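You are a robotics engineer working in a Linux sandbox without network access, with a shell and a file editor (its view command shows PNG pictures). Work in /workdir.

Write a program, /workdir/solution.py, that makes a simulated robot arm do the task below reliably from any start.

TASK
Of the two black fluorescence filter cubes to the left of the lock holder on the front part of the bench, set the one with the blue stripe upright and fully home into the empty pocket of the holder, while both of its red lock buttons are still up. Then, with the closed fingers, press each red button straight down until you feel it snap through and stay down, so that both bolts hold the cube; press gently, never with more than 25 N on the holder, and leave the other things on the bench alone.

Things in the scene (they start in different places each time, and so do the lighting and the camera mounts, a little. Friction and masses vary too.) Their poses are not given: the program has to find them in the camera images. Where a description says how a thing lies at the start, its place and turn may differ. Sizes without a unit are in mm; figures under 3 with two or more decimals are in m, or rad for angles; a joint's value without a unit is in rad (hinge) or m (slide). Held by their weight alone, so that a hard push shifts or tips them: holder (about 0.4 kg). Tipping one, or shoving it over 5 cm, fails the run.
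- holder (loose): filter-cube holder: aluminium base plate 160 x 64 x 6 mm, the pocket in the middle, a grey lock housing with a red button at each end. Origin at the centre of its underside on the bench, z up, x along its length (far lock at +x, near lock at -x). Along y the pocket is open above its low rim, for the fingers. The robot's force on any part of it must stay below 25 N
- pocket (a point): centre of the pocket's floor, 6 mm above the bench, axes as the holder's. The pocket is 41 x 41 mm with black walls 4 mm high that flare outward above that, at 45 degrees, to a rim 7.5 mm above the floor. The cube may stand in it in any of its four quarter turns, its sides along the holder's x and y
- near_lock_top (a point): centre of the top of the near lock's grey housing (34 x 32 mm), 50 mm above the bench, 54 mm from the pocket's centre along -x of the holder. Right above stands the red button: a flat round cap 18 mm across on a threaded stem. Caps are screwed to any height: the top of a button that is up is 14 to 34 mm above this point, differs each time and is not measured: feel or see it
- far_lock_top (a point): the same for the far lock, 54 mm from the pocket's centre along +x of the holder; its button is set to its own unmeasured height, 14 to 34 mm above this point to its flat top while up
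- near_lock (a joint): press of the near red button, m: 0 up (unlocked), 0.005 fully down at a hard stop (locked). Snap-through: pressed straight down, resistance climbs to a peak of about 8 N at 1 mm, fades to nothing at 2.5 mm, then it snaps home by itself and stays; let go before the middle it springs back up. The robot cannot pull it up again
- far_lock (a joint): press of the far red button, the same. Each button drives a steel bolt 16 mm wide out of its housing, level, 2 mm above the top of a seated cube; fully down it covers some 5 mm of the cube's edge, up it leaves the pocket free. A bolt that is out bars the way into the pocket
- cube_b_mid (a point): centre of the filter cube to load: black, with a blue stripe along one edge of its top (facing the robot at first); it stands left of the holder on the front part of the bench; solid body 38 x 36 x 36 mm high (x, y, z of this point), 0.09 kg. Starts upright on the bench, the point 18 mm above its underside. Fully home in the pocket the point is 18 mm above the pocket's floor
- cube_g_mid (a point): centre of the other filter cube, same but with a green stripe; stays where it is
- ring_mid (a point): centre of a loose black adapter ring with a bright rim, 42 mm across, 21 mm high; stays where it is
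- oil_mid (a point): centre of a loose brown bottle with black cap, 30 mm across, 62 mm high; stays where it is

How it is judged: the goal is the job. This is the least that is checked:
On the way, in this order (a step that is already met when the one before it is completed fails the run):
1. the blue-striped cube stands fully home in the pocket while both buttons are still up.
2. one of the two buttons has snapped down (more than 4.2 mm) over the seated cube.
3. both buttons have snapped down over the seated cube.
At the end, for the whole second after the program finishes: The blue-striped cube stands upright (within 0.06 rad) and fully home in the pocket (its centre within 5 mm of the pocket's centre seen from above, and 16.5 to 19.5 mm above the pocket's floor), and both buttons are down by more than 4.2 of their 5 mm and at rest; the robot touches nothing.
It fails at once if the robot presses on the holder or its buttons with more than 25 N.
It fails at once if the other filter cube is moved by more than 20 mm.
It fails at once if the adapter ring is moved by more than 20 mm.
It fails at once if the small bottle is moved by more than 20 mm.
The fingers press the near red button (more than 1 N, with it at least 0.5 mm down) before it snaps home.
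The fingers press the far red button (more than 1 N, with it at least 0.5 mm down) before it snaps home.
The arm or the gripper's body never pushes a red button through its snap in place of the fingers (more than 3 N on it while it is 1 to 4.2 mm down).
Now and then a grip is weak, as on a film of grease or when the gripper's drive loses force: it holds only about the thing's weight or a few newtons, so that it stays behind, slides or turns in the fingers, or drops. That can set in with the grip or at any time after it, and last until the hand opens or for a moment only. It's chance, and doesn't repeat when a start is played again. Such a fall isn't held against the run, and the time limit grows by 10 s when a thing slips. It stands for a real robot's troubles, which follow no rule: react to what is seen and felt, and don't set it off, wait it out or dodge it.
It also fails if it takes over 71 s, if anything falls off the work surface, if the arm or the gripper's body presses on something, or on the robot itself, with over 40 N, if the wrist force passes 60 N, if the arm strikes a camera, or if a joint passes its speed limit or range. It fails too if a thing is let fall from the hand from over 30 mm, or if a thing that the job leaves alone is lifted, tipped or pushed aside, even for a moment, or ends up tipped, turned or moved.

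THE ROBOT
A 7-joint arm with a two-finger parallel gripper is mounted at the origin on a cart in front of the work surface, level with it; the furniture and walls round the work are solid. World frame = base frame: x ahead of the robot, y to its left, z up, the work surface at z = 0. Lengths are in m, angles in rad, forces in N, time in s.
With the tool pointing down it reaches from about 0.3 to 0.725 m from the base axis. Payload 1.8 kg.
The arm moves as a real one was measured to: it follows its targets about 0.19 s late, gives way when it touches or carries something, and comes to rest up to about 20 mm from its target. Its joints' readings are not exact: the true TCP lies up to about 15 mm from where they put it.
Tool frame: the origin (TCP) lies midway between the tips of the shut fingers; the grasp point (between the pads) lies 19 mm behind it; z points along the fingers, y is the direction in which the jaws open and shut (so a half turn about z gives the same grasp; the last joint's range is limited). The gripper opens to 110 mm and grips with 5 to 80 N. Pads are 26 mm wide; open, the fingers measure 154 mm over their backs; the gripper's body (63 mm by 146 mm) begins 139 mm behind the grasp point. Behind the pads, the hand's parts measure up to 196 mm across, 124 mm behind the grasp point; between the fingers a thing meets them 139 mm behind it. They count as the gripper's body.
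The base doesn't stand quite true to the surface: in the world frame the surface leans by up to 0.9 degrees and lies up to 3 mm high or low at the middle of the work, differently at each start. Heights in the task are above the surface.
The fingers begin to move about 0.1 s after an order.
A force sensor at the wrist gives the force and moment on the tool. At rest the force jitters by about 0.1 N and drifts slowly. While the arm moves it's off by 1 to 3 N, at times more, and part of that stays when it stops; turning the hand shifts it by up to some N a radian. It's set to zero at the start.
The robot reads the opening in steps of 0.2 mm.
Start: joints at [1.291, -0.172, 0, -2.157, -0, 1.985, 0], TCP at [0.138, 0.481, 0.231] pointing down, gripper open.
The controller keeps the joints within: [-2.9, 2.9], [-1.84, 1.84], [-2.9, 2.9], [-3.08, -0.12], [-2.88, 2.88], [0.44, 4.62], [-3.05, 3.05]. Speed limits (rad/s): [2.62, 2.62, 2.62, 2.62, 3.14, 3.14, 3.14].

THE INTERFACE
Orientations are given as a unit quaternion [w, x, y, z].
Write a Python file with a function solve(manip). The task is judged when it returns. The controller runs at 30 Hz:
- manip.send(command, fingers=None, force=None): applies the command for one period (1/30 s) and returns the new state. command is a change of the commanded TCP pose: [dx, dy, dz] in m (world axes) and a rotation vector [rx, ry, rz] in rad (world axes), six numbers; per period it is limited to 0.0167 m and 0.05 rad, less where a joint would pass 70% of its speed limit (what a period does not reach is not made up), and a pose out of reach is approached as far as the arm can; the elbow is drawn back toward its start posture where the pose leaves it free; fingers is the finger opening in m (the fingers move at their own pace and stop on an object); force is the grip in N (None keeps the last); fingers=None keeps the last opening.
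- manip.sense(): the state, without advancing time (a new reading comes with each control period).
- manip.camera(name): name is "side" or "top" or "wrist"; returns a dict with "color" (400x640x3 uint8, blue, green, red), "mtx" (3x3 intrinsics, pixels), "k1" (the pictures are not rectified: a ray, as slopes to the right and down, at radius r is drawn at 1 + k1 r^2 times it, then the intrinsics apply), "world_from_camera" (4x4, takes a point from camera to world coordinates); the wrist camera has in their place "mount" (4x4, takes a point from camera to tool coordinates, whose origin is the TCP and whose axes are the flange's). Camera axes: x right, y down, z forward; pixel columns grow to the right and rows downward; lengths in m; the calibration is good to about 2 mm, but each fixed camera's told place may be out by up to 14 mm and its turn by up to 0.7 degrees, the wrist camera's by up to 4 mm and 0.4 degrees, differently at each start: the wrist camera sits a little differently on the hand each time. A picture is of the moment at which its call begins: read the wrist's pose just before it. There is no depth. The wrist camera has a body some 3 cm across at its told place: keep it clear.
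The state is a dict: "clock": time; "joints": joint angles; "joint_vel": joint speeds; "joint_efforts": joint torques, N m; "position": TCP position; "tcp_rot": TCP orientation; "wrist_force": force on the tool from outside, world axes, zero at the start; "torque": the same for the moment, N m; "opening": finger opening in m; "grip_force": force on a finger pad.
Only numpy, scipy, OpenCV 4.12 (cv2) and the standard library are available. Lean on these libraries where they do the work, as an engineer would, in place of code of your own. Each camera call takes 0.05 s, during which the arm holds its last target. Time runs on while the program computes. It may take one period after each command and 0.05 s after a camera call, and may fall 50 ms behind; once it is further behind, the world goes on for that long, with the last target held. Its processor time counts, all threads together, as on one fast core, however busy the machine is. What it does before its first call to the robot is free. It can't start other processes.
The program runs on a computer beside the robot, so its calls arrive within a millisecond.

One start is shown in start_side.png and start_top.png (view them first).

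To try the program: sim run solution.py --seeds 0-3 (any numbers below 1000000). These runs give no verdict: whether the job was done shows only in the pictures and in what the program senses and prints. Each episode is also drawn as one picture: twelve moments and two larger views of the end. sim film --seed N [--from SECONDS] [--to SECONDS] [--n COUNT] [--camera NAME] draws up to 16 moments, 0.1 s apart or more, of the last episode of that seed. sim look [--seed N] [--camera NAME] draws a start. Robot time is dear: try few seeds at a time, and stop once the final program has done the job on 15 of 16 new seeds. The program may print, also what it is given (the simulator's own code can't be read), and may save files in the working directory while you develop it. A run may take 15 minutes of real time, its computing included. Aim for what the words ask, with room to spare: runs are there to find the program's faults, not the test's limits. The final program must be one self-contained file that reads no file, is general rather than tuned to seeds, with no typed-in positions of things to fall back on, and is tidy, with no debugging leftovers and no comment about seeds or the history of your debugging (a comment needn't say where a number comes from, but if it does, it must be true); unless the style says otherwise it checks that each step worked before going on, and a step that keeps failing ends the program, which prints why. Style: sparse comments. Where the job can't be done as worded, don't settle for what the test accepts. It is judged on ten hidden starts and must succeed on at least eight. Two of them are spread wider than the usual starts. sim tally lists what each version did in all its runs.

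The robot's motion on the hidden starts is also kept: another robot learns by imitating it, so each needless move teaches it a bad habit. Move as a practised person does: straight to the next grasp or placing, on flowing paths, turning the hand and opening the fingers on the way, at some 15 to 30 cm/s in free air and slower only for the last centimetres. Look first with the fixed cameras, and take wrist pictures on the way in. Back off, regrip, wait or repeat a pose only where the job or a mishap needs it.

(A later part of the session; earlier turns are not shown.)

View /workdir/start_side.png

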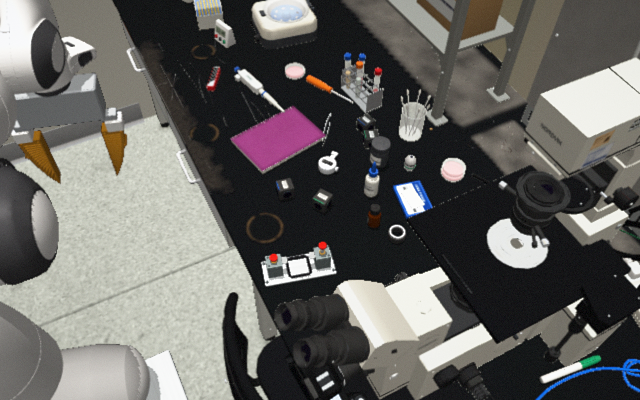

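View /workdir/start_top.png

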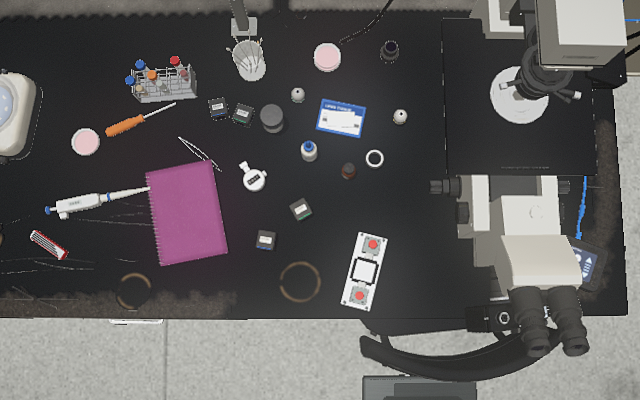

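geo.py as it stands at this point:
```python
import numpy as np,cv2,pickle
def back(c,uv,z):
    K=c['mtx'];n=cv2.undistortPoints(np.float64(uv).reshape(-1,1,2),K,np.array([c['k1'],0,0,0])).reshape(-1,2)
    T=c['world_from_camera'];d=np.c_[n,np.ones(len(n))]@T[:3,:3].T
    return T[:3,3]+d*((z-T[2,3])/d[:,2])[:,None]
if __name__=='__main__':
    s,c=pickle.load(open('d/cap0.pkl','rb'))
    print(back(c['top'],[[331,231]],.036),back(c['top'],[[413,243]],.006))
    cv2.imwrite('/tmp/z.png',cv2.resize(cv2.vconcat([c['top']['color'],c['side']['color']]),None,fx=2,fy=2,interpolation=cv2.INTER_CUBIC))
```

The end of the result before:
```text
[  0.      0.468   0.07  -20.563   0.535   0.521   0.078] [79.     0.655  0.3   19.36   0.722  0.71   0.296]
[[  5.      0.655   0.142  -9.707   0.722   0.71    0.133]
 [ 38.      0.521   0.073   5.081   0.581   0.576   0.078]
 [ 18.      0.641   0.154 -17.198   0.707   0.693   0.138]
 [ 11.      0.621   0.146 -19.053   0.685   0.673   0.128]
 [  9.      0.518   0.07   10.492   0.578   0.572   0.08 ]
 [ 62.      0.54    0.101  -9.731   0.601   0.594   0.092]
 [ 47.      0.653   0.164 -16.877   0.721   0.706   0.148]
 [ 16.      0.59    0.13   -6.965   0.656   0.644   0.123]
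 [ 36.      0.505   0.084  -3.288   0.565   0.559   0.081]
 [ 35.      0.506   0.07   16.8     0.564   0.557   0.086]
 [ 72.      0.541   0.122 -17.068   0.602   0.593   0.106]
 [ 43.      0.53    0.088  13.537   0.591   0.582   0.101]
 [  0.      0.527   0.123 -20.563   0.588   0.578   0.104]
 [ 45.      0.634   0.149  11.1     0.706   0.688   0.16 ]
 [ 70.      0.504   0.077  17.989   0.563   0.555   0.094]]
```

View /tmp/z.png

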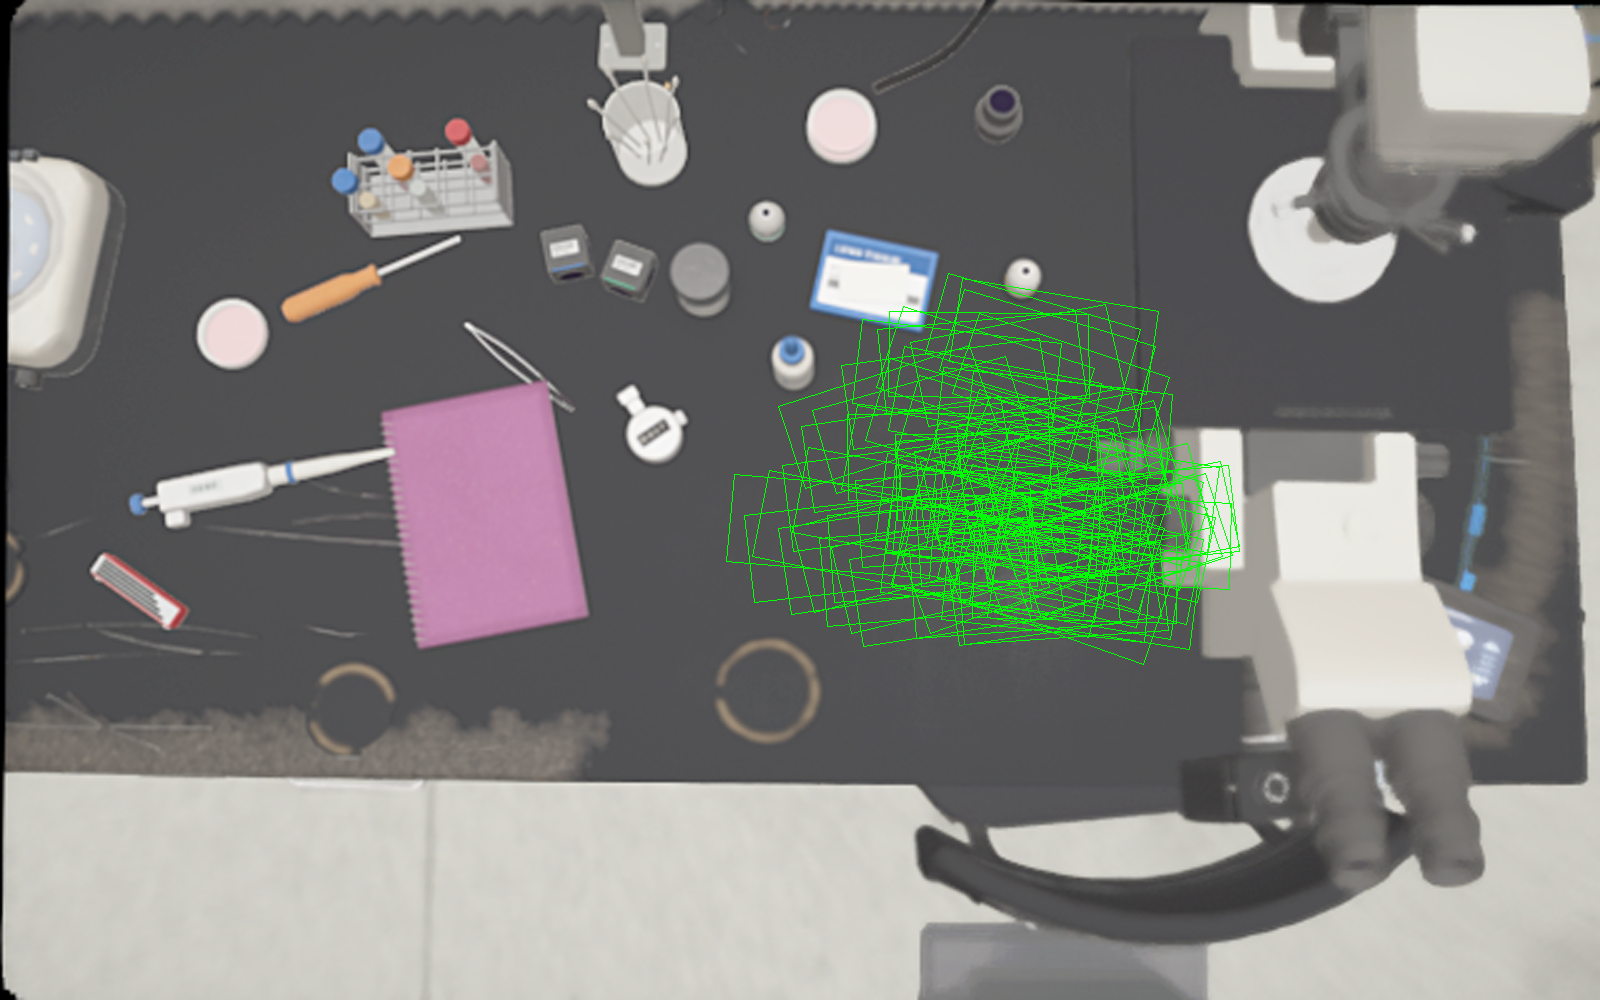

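```bash
cd /workdir; cat > kin.py <<'E'
import numpy as np
from scipy.spatial.transform import Rotation as R
DH=[(0,.333,0),(0,0,-1),(0,.316,1),(.0825,0,1),(-.0825,.384,-1),(0,0,1),(.088,0,1)]
def fk(q,L=.32):
    T=np.eye(4);Z=[];O=[]
    for (a,d,k),t in zip(DH,q):
        ca,sa=(1,0) if k==0 else (0,k);c,s=np.cos(t),np.sin(t)
        T=T@np.array([[c,-s,0,a],[s*ca,c*ca,-sa,-d*sa],[s*sa,c*sa,ca,d*ca],[0,0,0,1]]);Z.append(T[:3,2]);O.append(T[:3,3])
    p=T[:3,3]+L*T[:3,2];Z=np.array(Z)
    return p,T[:3,:3],np.r_[np.cross(Z,p-np.array(O)).T,Z.T]
E
cat > an4.py <<'E'
import pickle
from kin import *
np.set_printoptions(precision=1,suppress=True,linewidth=200)
log,pics=pickle.load(open('d/ex1.pkl','rb'))
s=log[0][2];p,Rm,J=fk(s['joints'],0);L=(s['position']-p)@Rm;print(L*1e3,(R.from_quat(s['tcp_rot'],scalar_first=True).inv()*R.from_matrix(Rm)).as_rotvec()*57.3);L=L[2]
qc=np.array([1.291,-.172,0,-2.157,0,1.985,0])
for i,(P,Q,s) in enumerate(log):
    p,Rm,J=fk(s['joints'],L)
    e=np.r_[P-s['position'],(R.from_quat(Q,scalar_first=True)*R.from_quat(s['tcp_rot'],scalar_first=True).inv()).as_rotvec()]
    k=[0,1,3,4,5,6]
    if i%8==0:print('%.2f'%s['clock'],np.linalg.solve(J[:,k],e)*1e3,s['joint_vel']*1e2,'q3 %.3f'%s['joints'][2])
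E
python3 an4.py; python3 -c "
import pickle,cv2,numpy as np
log,pics=pickle.load(open('d/ex1.pkl','rb'))
cv2.imwrite('/tmp/z.png',cv2.resize(cv2.vconcat([((pics[i][1]['color']/255)**.5*255).astype('uint8') for i in(17,20)]),None,fx=2,fy=2))"
```

View /tmp/z.png

```text
[  0.   -0.  348.3] [-0.  0.  0.]
0.08 [-0. -0. -0. -0. -0.  0.] [ 0.3 -0.1 -0.4  0.1 -0.1  0.3  0.1] q3 -0.000
0.35 [-14.1  -1.8  -6.5  -0.1   4.8   0.8] [-0.3 -0.2 -1.2  0.   0.4  0.1  0. ] q3 -0.000
0.67 [-47.9  -7.  -24.9  -5.   25.5   7.6] [ -8.9   0.  -11.8  -5.5  -0.1   2.   -0.5] q3 -0.024
0.93 [-99.3  -0.3 -35.8 -12.1  44.6  17.5] [-22.9   0.8 -19.7 -11.5   0.   13.4   0.1] q3 -0.061
1.25 [-93.8  33.8  -1.4 -13.2  41.8  31. ] [-29.1  15.  -23.8  -0.9  -1.1  14.6  -0.2] q3 -0.140
1.52 [-124.1   90.4   58.3    4.1   32.8   29.5] [-36.6  27.2 -26.4   6.7   0.1  22.3   4.8] q3 -0.201
1.83 [-71.9 109.2 103.   40.1   4.3  30.6] [-28.8  39.8 -12.8  30.7  11.7   6.3   1.9] q3 -0.271
2.10 [-62.  107.7 112.9  41.7  -7.8  25.5] [-30.8  42.8  -5.   40.4  14.8   0.3   5. ] q3 -0.291
2.42 [-18.4  52.3  69.8  29.1 -19.2  24.3] [-12.   22.   -0.1  21.4   4.5   0.3   5.9] q3 -0.294
2.68 [ -4.5  23.4  40.5  24.3 -21.2  13.9] [-9.7  5.9  8.   7.3 -0.1  0.1  3.9] q3 -0.287
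3.00 [ -3.7  16.8  32.   14.3 -20.5  12.8] [-6.8 -0.1  8.1  0.3  0.1  0.   1.3] q3 -0.261
3.27 [ -3.6  15.2  30.6   5.9 -19.9  15.4] [-7.8  0.2  8.4  0.2  0.2 -0.3  0.8] q3 -0.239
3.63 [ -2.5  18.2  25.3  -1.1 -10.9  18. ] [-5.5 -0.3  5.4  0.   0.1 -0.   0.6] q3 -0.216
3.90 [-1.3 45.  -5.4  4.2 52.1 13. ] [-7.4 11.9  7.4  0.1 -0.1 10.3  0. ] q3 -0.197
4.17 [-0.7 27.6 -8.8  5.6 41.7 12.3] [-6.5 22.3  7.2 -6.3 -0.  25.   0.3] q3 -0.176
4.43 [-1.5 -7.1 -2.2 -2.   7.9 16.9] [-4.9  2.3  5.4  0.3  0.1  2.3  0.3] q3 -0.159
4.70 [-1.  -8.1 -2.4 -8.1  5.2 19.7] [-4.4  0.1  4.7  0.  -0.5  0.1  0.7] q3 -0.146
5.02 [-0.9 -8.9 -2.5 -9.5  4.6 20.3] [-4.   0.   4.1  0.3 -2.   0.2  1.2] q3 -0.132
5.28 [ -1.5 -33.6   6.7 -14.8 -29.1  23.9] [-2.7 -1.7  3.7 -0.  -2.6 -0.2  1.9] q3 -0.123
5.55 [ -2.6 -55.9  22.9 -19.5 -87.1  27.2] [ -2.6 -17.8   2.6   9.5  -3.7 -21.8   2.4] q3 -0.115
5.82 [ -1.8 -14.5  14.4 -14.7 -47.1  23.8] [ -3.  -13.5   2.9   3.3  -2.1 -14.2   1.6] q3 -0.108
6.08 [ -1.2  -3.   13.5 -13.4 -35.2  23.2] [-2.8  0.1  3.1  0.1 -0.9 -0.5  0.8] q3 -0.100
6.35 [ -1.4  -3.2  13.5 -13.4 -34.3  23.1] [-2.2  0.1  2.5  0.1 -0.9 -0.   0.7] q3 -0.093
6.67 [ -4.3  -7.7   7.1 -13.9 -32.2  29.8] [-1.6 -0.4  1.1  0.  -0.8  0.1  1.4] q3 -0.086
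6.93 [-31.3 -56.5 -64.  -18.1  -8.5  81.6] [-8.8 -1.1 -0.1 -4.  -0.   0.1 22.7] q3 -0.085
7.25 [ -54.  -104.8 -129.5  -21.7   29.8  127.6] [-11.4 -22.3 -13.1 -29.8   0.2  -0.3  43.5] q3 -0.102
7.52 [ -57.8  -99.4 -123.9  -22.2   42.3  127.7] [-20.2 -31.  -17.9 -40.7  -2.6   8.3  49.8] q3 -0.145
7.83 [-20.4 -51.2 -58.8 -18.4  26.5  73.9] [-11.3 -15.1  -3.5 -19.8  -2.2   5.2  30. ] q3 -0.180
8.10 [ -2.1 -29.3 -28.6 -16.   17.3  32.5] [-3.3 -3.3 -0.  -4.8  0.2  1.6  6.4] q3 -0.181
8.42 [ -0.9 -26.8 -24.4 -16.2  14.9  24.6] [-3.2  0.   3.8  0.1 -0.1  0.2  0.8] q3 -0.179
8.73 [ -1.1 -27.  -24.4 -16.3  14.7  24. ] [-4.5  0.1  4.9  0.2 -0.5 -0.4  0.3] q3 -0.164
9.05 [ -1.  -16.4 -31.7 -14.1  31.8  22.4] [-4.  -0.2  4.2 -1.9 -0.1  3.   0.1] q3 -0.153
9.32 [ -1.3  24.6 -33.1  -6.2  66.3  16.6] [ -4.    4.    4.5 -16.5  -0.1  23.3   0.1] q3 -0.142
9.58 [-1.9 17.1 -6.8 -3.  32.9 14.7] [-3.9 15.6  4.4 -6.7  0.  19.3 -0.2] q3 -0.130
9.85 [-2.5 -4.2 -2.5 -5.  11.4 16.2] [-3.3 -0.6  3.3  0.2 -0.2  0.1 -0.2] q3 -0.120
10.12 [-2.2 -4.3 -2.5 -6.7 10.  17.3] [-2.7 -0.   3.2  0.1  0.1 -0.2 -0.3] q3 -0.111
10.43 [-2.2 -5.8 -2.  -8.6  8.  18.8] [-1.9 -0.   2.1  0.1 -0.1 -0.1 -0.2] q3 -0.102
10.70 [ -2.6 -40.1  11.5 -15.9 -40.5  24.1] [-2.1 -2.5  2.4  0.6 -0.1  0.2 -0. ] q3 -0.097
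10.97 [ -3.1 -51.5  20.6 -21.5 -79.2  28.5] [ -2.2 -17.8   2.1   9.5  -1.4 -23.6   1.2] q3 -0.091
11.23 [ -2.3 -11.8  11.4 -18.2 -39.9  26.1] [-2.3 -8.9  2.4  0.1 -0.8 -6.8  0.2] q3 -0.085
11.50 [ -2.   -6.9  11.6 -17.5 -34.4  25.7] [-2.2  0.4  2.  -0.3  0.  -0.5 -0.1] q3 -0.080
11.77 [ -2.1  -6.9  11.6 -17.5 -34.1  25.7] [-1.7 -0.1  1.5 -0.3 -0.1  0.1 -0.1] q3 -0.075
12.08 [-10.1  14.   34.3 -15.4 -36.1  16.2] [-1.4 -0.2  0.8  0.   0.1  0.1  0.1] q3 -0.071
12.35 [-27.9  81.4 104.1  -6.4 -44.4 -18.8] [-8.9 16.   0.2 20.3 -0.8 -0.5 -0.1] q3 -0.070
12.62 [-14.6  53.1  75.2  -2.6 -47.5 -30.3] [-8.  26.3 -0.3 27.8  0.1 -2.7 -3.5] q3 -0.070
12.88 [ -5.8  13.   36.5  -3.  -43.8 -25.5] [ 0.1  4.1  0.2  4.4 -0.  -1.5 -0.2] q3 -0.070
13.15 [ -6.2  11.4  32.3  -3.1 -40.4 -25.4] [ 0.2 -0.1  0.8  0.5 -0.1 -0.6 -0.1] q3 -0.070
13.47 [ -6.6  11.5  32.1  -4.  -40.1 -24.8] [-1.3  0.2  1.1  0.1 -0.3 -0.1  0.1] q3 -0.066
13.73 [ -6.9  14.9  36.6  -4.  -41.3 -24.8] [-1.4 -0.1  1.1  0.3 -0.1 -0.   0.1] q3 -0.063
14.00 [ -7.1  20.8  42.4  -3.6 -41.9 -25.3] [-1.7  0.7  1.2  2.3 -0.2 -1.   0.1] q3 -0.060
14.27 [ -6.8  19.5  39.9  -3.6 -41.1 -25.3] [-1.3  2.4  1.4  2.6 -0.  -0.4  0.2] q3 -0.057
14.53 [ -6.4  15.9  36.   -3.8 -40.3 -24.8] [-1.1  0.4  1.   0.8 -0.2 -0.3 -0.1] q3 -0.054
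14.80 [ -6.4  15.6  35.5  -4.  -40.  -24.3] [-1.  -0.   0.7 -0.2  0.  -0.4  0.2] q3 -0.052
15.12 [ -6.3  15.6  35.4  -4.1 -40.  -23.8] [-1.1 -0.2  0.9 -0.4 -0.1  0.   0.1] q3 -0.049
15.38 [ -5.1  15.9  35.9  -4.2 -40.1 -22.1] [-0.8  0.2  0.7  0.2  0.1  0.   0.4] q3 -0.047
15.65 [ -3.2  16.9  37.   -4.8 -40.3 -17.7] [-0.   0.1  1.2  0.5  0.1 -0.   0. ] q3 -0.045
15.92 [ -3.9  16.7  36.7  -5.8 -40.2 -14.2] [ 0.2  0.3  1.1  0.7 -0.2 -0.5 -0.1] q3 -0.041
16.18 [ -5.4  15.9  35.8  -6.2 -40.  -13.5] [-0.4  0.   0.2  0.1 -0.1 -0.1 -0.3] q3 -0.039
16.45 [ -5.5  15.8  35.6  -6.1 -39.9 -13.5] [-0.2  0.2  0.2  0.1  0.2 -0.1 -0.1] q3 -0.039
16.72 [ -5.4  15.8  35.6  -6.1 -39.9 -13.3] [-0.5 -0.1  0.6  0.3 -0.2 -0.1  0.3] q3 -0.038
17.03 [ -5.4  16.9  34.8  -6.  -37.9 -13.2] [-0.5  0.1  0.2  0.   0.2 -0.3 -0.1] q3 -0.037
17.30 [ -5.3  20.3  30.9  -5.8 -28.5 -13.3] [-0.5  1.6  0.3  0.  -0.4  0.1  0.1] q3 -0.036
17.57 [ -5.1  19.   27.2  -5.6 -19.1 -13.4] [-0.3  2.9  0.2 -0.1  0.2  0.2 -0.2] q3 -0.035
17.83 [ -5.   14.4  26.4  -5.6 -17.2 -13.2] [-0.2  0.9  0.2 -0.1 -0.5 -0.1 -0. ] q3 -0.035
18.10 [ -5.   13.7  26.4  -5.7 -17.2 -13.1] [-0.1  0.4  0.  -0.1  0.1 -0.1 -0.2] q3 -0.034
18.37 [ -5.   13.7  26.4  -5.7 -17.2 -13. ] [-0.1  0.   0.1  0.2  0.1 -0.   0.3] q3 -0.034
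18.68 [ -5.   13.5  26.2  -5.8 -17.2 -13. ] [-0.2  0.1  0.2 -0.1 -0.1 -0.  -0. ] q3 -0.033
18.95 [ -5.7  10.4  23.8  -5.9 -17.8 -13.7] [-0.8 -0.1  0.   0.1  0.1 -0.1  0.1] q3 -0.033
19.22 [ -6.7   3.   17.8  -6.  -19.3 -15.7] [-0.5  0.   0.1  0.1 -0.1 -0.  -0.1] q3 -0.033
19.48 [ -7.5  -7.7   9.3  -6.1 -21.5 -18.6] [-1.1 -0.2 -0.3  0.1  0.1 -0.1  0.1] q3 -0.033
19.75 [ -7.7 -18.8   0.5  -6.1 -23.8 -21.6] [-1.4  0.3 -0.1  0.3 -0.2  0.2  0.1] q3 -0.033
20.02 [ -7.4 -25.3  -6.1  -5.9 -25.5 -24. ] [-0.6 -1.9  0.3  0.  -0.1 -0.3  0.3] q3 -0.033
20.28 [ -6.7 -25.2  -9.2  -5.6 -26.5 -25.2] [-0.9 -1.2  0.   0.1  0.1 -0.2  0. ] q3 -0.033
20.55 [ -6.1 -24.3  -9.6  -5.4 -26.7 -25.4] [-0.1 -0.3  0.  -0.2 -0.3 -0.   0.1] q3 -0.033
20.82 [ -6.  -24.2  -9.6  -5.3 -26.7 -25.4] [-0.1 -0.  -0.1  0.1 -0.   0.2  0.4] q3 -0.033
21.08 [ -5.9 -24.2  -9.6  -5.2 -26.7 -25.4] [0.  0.  0.2 0.2 0.4 0.1 0.1] q3 -0.033
```

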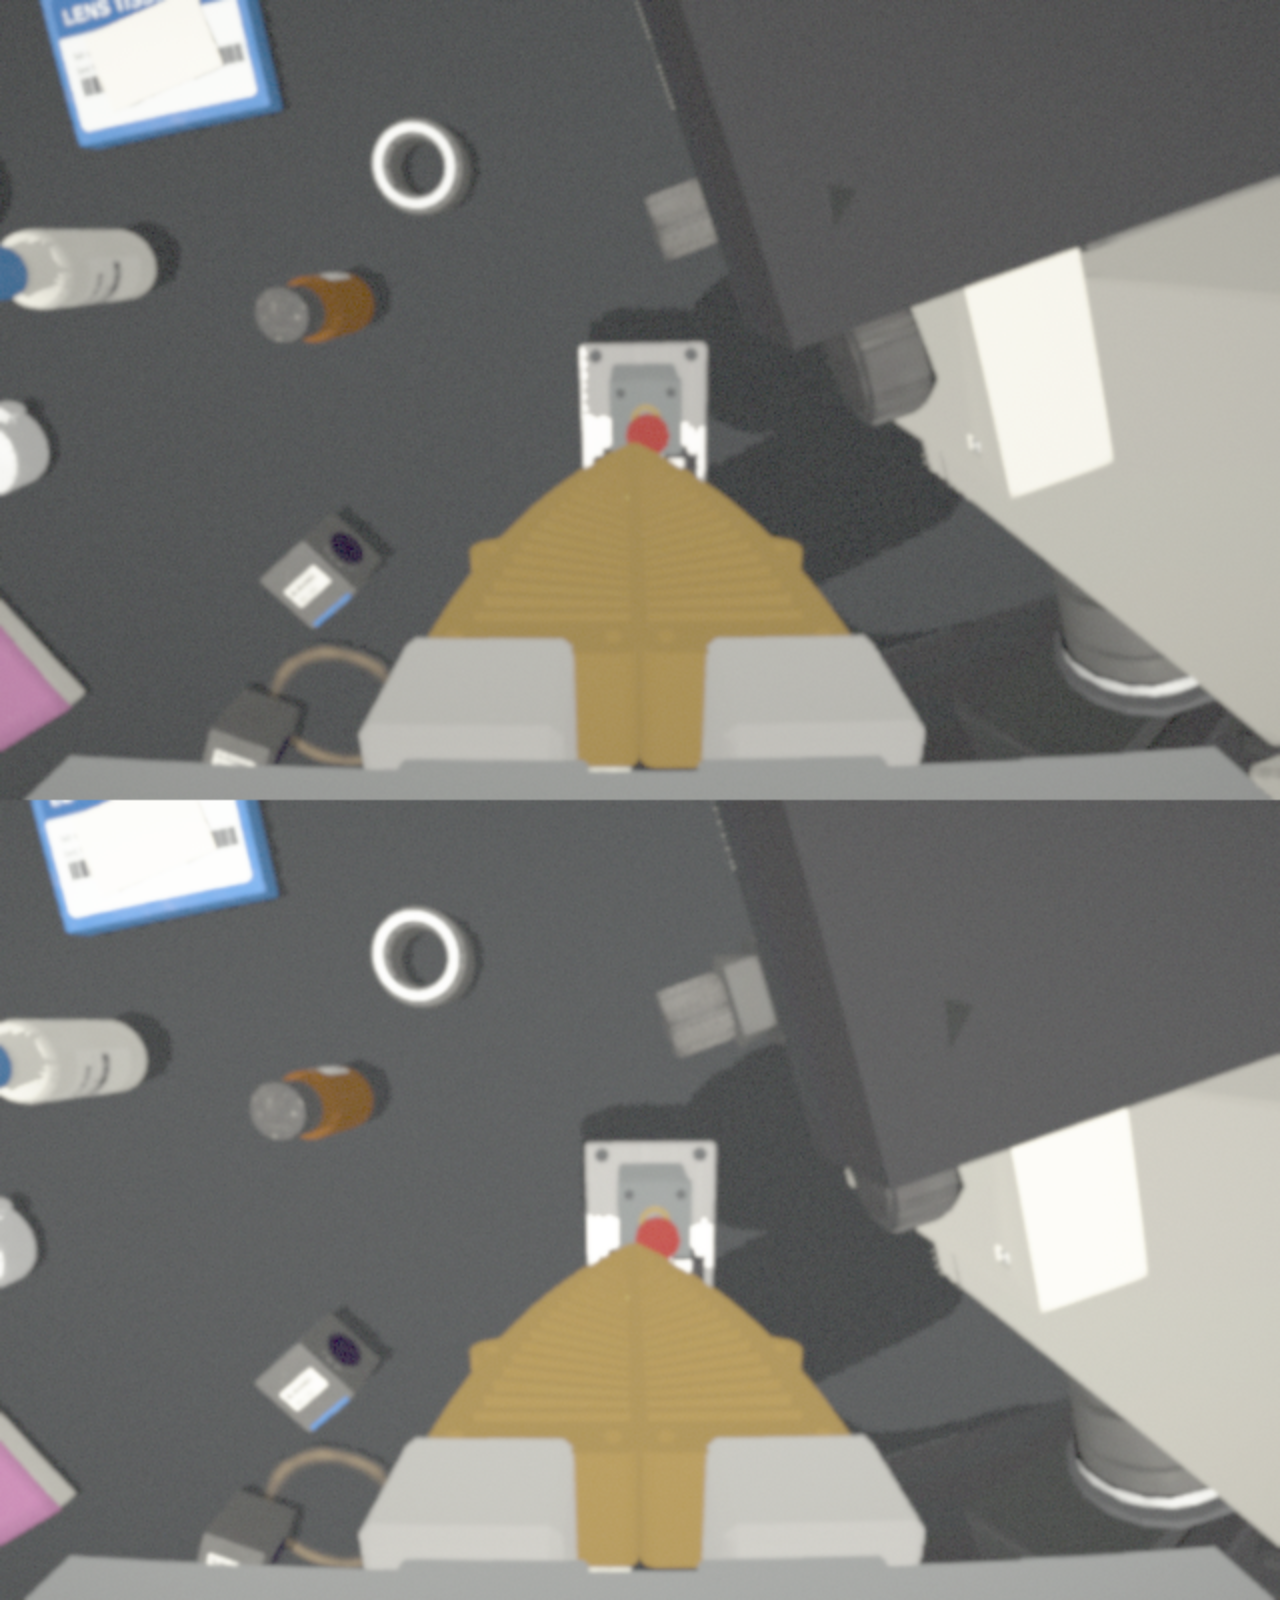

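```bash
cd /workdir; cat > an5.py <<'E'
from geo import *
from scipy.spatial.transform import Rotation as R
np.set_printoptions(precision=4,suppress=True,linewidth=200)
log,pics=pickle.load(open('d/ex1.pkl','rb'));s0,c0=pickle.load(open('d/cap0.pkl','rb'))
def cam(i):
    s,c=pics[i];T=np.eye(4);T[:3,:3]=R.from_quat(s['tcp_rot'],scalar_first=True).as_matrix();T[:3,3]=s['position'];c['world_from_camera']=T@c['mount'];return c
def tri(*obs):
    A=np.zeros((3,3));B=np.zeros(3)
    for cc,uv in obs:
        o=cc['world_from_camera'][:3,3];d=back(cc,[uv],0)[0]-o;d/=np.linalg.norm(d);M=np.eye(3)-np.outer(d,d);A+=M;B+=M@o
    return np.linalg.solve(A,B)
print(cam(17)['world_from_camera'][:3,3],cam(20)['world_from_camera'][:3,3])
print('corner top',tri((cam(17),(397,174)),(cam(20),(446,192))))
print('corner top',tri((cam(17),(397,174)),(c0['top'],(457,172))))
print('far button',tri((cam(20),(328.5,219)),(cam(15),(321.5,155))),back(c0['top'],[[425.5,216]],.084))
E
python3 an5.py
```

```text
[0.6494 0.0786 0.3282] [0.6536 0.0834 0.3188]
corner top [0.6362 0.0678 0.2705]
corner top [0.6359 0.071  0.2682]
far button [0.5803 0.1001 0.0818] [[0.5771 0.1052 0.084 ]]
```

```bash
cd /workdir; python3 -c "
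import pickle,cv2,numpy as np
log,pics=pickle.load(open('d/ex1.pkl','rb'));s,c=pickle.load(open('d/cap0.pkl','rb'))
g=lambda a:cv2.resize(((a/255)**.7*255).astype('uint8'),None,fx=4,fy=4,interpolation=cv2.INTER_CUBIC)
cv2.imwrite('/tmp/z.png',cv2.hconcat([g(c['top']['color'][150:400,420:640]),g(c['side']['color'][150:400,250:500])]))"
```

View /tmp/z.png

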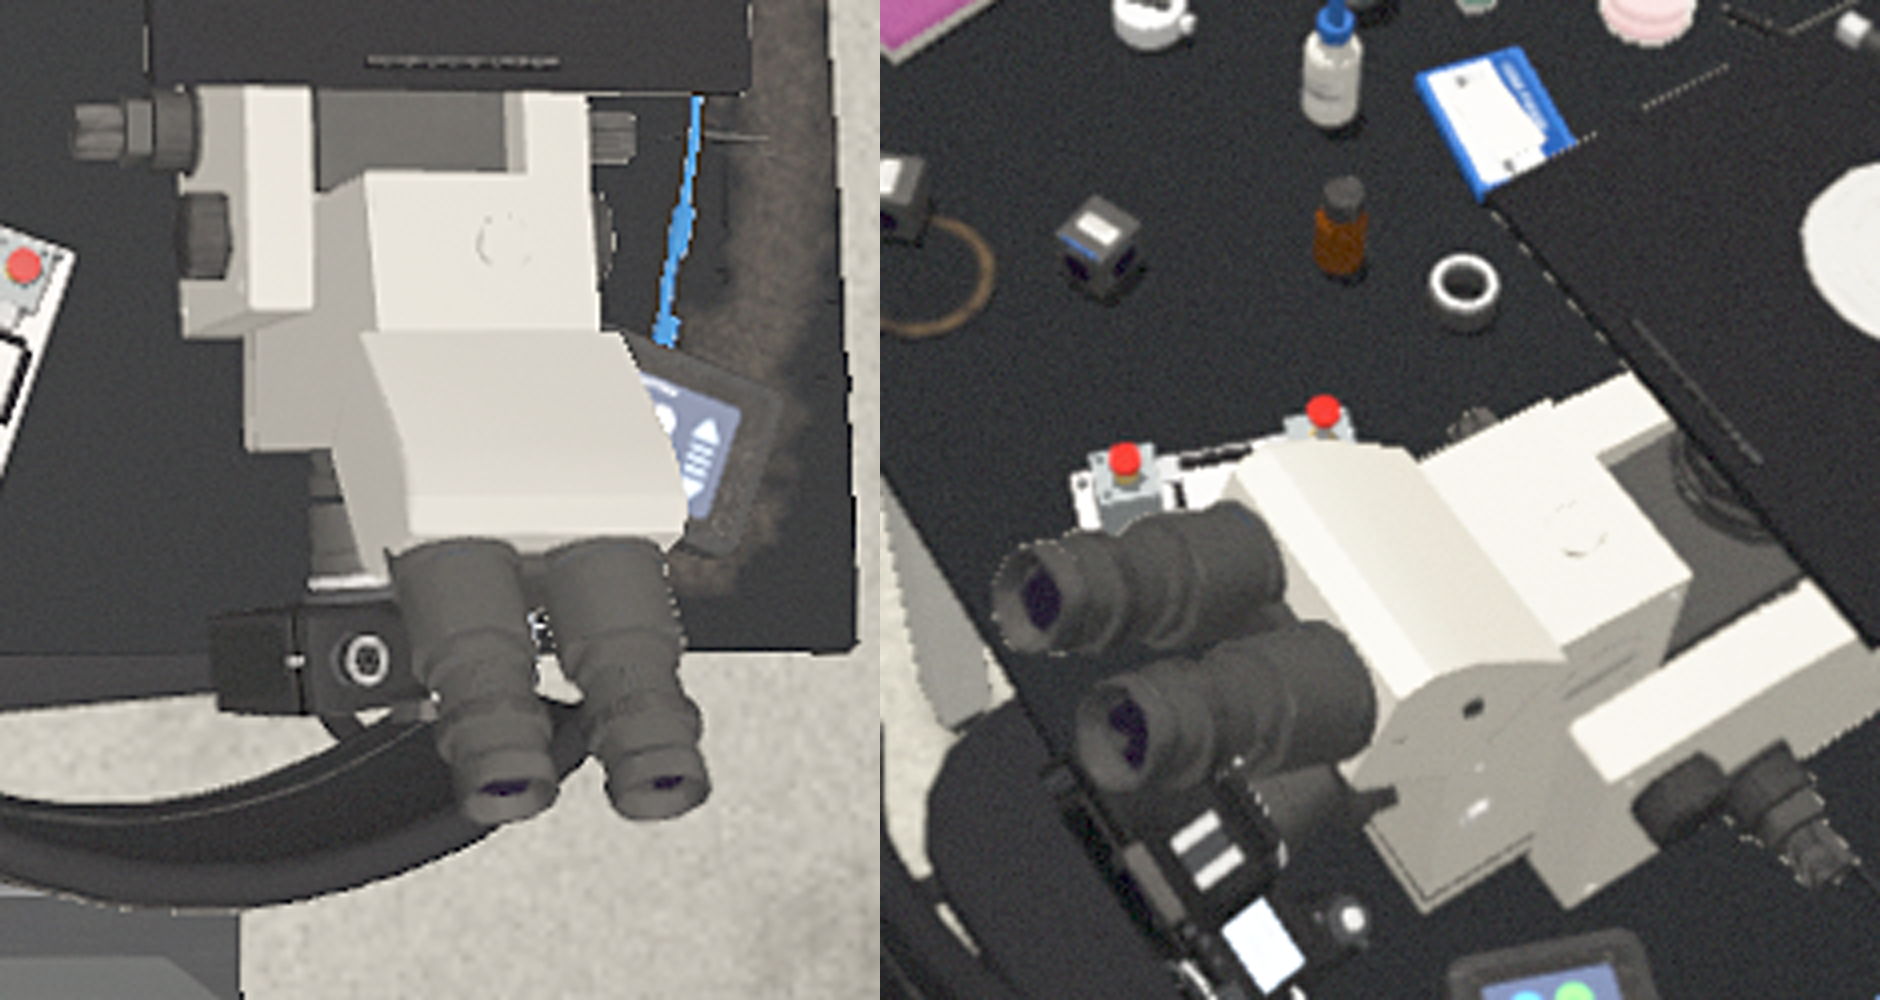

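```bash
cd /workdir; cat >> an5.py <<'E'
def P(a,b): return tri((c0['top'],(420+a[0]/4-.4,150+a[1]/4-.4)),(c0['side'],(250+(b[0]-880)/4-.4,150+b[1]/4-.4)))
print('tower far left',P((366,175),(1552,400)),'far right',P((588,175),(1690,572)))
print('head far left',P((362,332),(1402,448)),'head near left',P((410,535),(1238,468)),'near right',P((686,530),(1402,695)))
print('left eyepiece',P((505,787),(1040,600)),'rail right',P((588,95),(1858,640)))
print('base left',back(c0['top'],[[420+183/4,150+336/4],[420+247/4,150+447/4]],0),'rail left at .15',back(c0['top'],[[420+247/4,150+310/4]],.15))
E
python3 an5.py
```

```text
[0.6494 0.0786 0.3282] [0.6536 0.0834 0.3188]
corner top [0.6362 0.0678 0.2705]
corner top [0.6359 0.071  0.2682]
far button [0.5803 0.1001 0.0818] [[0.5771 0.1052 0.084 ]]
tower far left [ 0.5966 -0.0277  0.2353] far right [ 0.5945 -0.1292  0.2378]
head far left [ 0.5224 -0.0193  0.2476] head near left [ 0.4344 -0.021   0.3086] near right [ 0.4341 -0.1384  0.3116]
left eyepiece [ 0.332  -0.0475  0.3414] rail right [ 0.6569 -0.1661  0.1655]
base left [[ 0.5461  0.0053  0.    ]
 [ 0.4855 -0.0282  0.    ]] rail left at .15 [[0.5471 0.0054 0.15  ]]
```

```bash
cd /workdir; cat > an6.py <<'E'
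exec(open('an5.py').read().split("print(cam")[0])
t=np.array([s['clock'] for P,Q,s in log]);C=np.array([P for P,Q,s in log]);X=np.array([s['position'] for P,Q,s in log])
tt=np.arange(0,t[-1],.002);idx=np.clip(np.searchsorted(t-1/30,tt,'right')-1,0,None);U=C[idx]
from scipy.signal import lsim
best=[]
for w in(8,10,12,15,20,30):
  for z in(.6,.8,1,1.4):
    Y=np.array([lsim(([w*w],[1,2*z*w,w*w]),U[:,k]-U[0,k],tt)[1]+U[0,k] for k in range(3)]).T
    for d in(0,.02,.04,.06,.08,.1):
        M=np.array([np.interp(t-d,tt,Y[:,k]) for k in range(3)]).T
        e=X-M;best.append((np.sqrt(((e[6:]-e[:-6])**2).mean())*1e3,np.sqrt((e**2).mean())*1e3,w,z,d))
print(np.array(sorted(best)[:6]))
o=[]
for i in(3,4,11,13):
    c=cam(i);T=np.linalg.inv(c['world_from_camera'])
    if i==3:
        pl=tri((cam(3),(483.6,121.7)),(cam(4),(353.1,161.7)),(cam(8),(323.9,224)),(cam(11),(203.5,204.5)));print(pl)
    g=np.mgrid[30:-30:600j,30:-30:600j].reshape(2,-1).T*1e-3;y=.36;g=g@np.array([[np.cos(y),np.sin(y)],[-np.sin(y),np.cos(y)]])
    uv=cv2.projectPoints(np.c_[g,np.zeros(len(g))]+pl,cv2.Rodrigues(T[:3,:3])[0],T[:3,3],c['mtx'],np.array([c['k1'],0,0,0]))[0].reshape(600,600,2).astype('f4')
    a=cv2.remap(c['color'],uv,None,cv2.INTER_CUBIC);o.append(a)
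    if i in(4,11):
        f=a.astype(float);print('col',f[::10,250:350].mean((1,2)).round(),(f[440:520:5,250:350,0]-f[440:520:5,250:350,2]).mean(1).round(),'\nrow',f[280:320,::10].mean((0,2)).round(),(f[470:480,::10,0]-f[470:480,::10,2]).mean(0).round())
cv2.imwrite('/tmp/z.png',((cv2.hconcat(o[:3])/255)**.6*255).astype('uint8'))
E
python3 an6.py
```

View /tmp/z.png

```text
[[ 1.2455  4.2401 10.      0.6     0.1   ]
 [ 1.2924  4.2336  8.      0.6     0.08  ]
 [ 1.2996  4.316   8.      0.6     0.06  ]
 [ 1.3521  4.2333 12.      0.8     0.1   ]
 [ 1.4026  4.2692 10.      0.8     0.08  ]
 [ 1.4094  4.4691 10.      0.6     0.08  ]]
[0.5557 0.2965 0.0467]
col [ 44.  43.  43.  43.  44.  45.  44.  44.  46.  50.  60.  76.  94. 105. 108. 108. 108. 110. 110. 110. 109. 109. 114. 153. 224. 252. 253. 247. 233. 238. 251. 254. 254. 253. 252. 252. 240. 185. 125.
 106. 106. 106. 105. 104. 103. 106. 121. 138. 137. 112.  74.  51.  44.  44.  44.  43.  42.  40.  39.  38.] [ -8.  -6.   5.  25.  56.  90. 120. 137. 138. 125. 102.  74.  47.  25.  10.   4.] 
row [ 44.  45.  43.  44.  45.  44.  43.  45.  50.  58.  65.  73.  87. 104. 109. 111. 124. 187. 245. 253. 250. 246. 248. 251. 251. 248. 245. 247. 248. 247. 247. 247. 245. 244. 245. 247. 249. 251. 253.
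 255. 255. 254. 227. 152. 105.  98.  96.  84.  64.  48.  43.  44.  43.  43.  44.  43.  43.  43.  43.  44.] [  3.   2.   2.   2.   3.   2.   3.   4.   2.   2.   3.  -1.  -4.  -7.   3.  44.  98. 135. 143. 141. 137. 132. 129. 132. 138. 144. 144. 138. 131. 126. 123. 123. 130. 136. 139. 135. 126. 118. 116.
 116. 121. 126. 119.  88.  42.   6.  -6.  -5.  -2.   0.   1.   0.   2.   1.   1.   0.   1.   3.   4.   1.]
col [ 47.  46.  47.  46.  47.  46.  47.  47.  50.  58.  72.  92. 107. 113. 112. 113. 113. 113. 114. 113. 112. 111. 134. 210. 253. 255. 253. 244. 242. 252. 255. 255. 254. 254. 254. 251. 210. 137. 109.
 108. 108. 108. 108. 107. 109. 121. 143. 148. 124.  84.  56.  47.  47.  48.  48.  47.  48.  47.  46.  47.] [ -2.  13.  41.  77. 112. 136. 144. 137. 116.  86.  55.  30.  13.   5.   2.   2.] 
row [ 45.  46.  47.  46.  46.  47.  48.  47.  46.  47.  47.  47.  52.  67.  89. 103. 107. 122. 184. 245. 254. 254. 252. 252. 254. 254. 253. 251. 253. 253. 253. 253. 252. 252. 252. 252. 252. 253. 254.
 255. 255. 255. 255. 245. 179. 121. 111. 109.  99.  80.  64.  62.  59.  47.  32.  22.  18.  17.  20.  26.] [  3.   2.   3.   3.   4.   1.   0.   3.   2.   2.   2.   3.   2.  -1.  -2.   6.  41.  95. 129. 138. 139. 137. 135. 134. 134. 133. 136. 143. 143. 138. 136. 134. 133. 133. 132. 133. 137. 139. 143.
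 142. 143. 143. 143. 137. 110.  62.  16.  -4.  -4.  -4.  -1.   2.   0.   1.   3.   3.   2.   2.   3.   2.]
```

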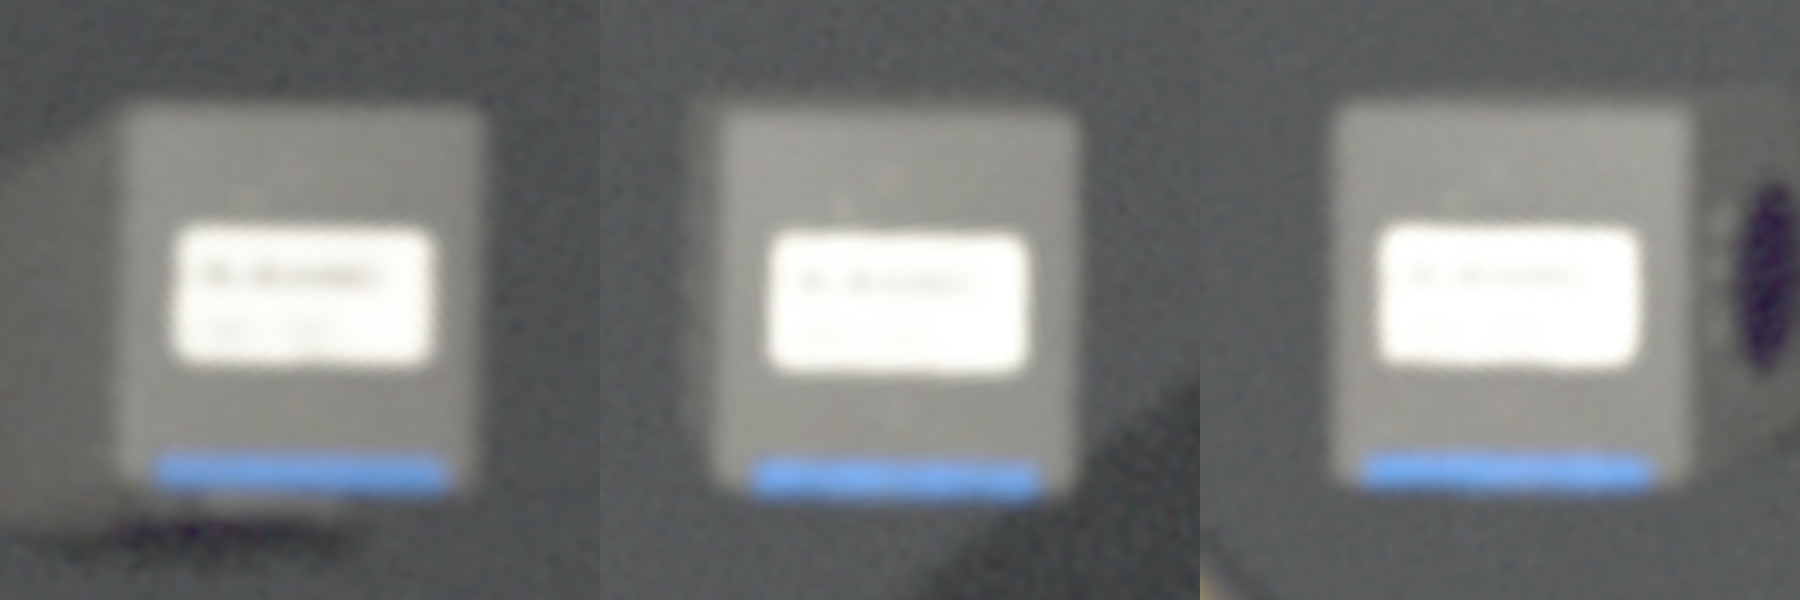

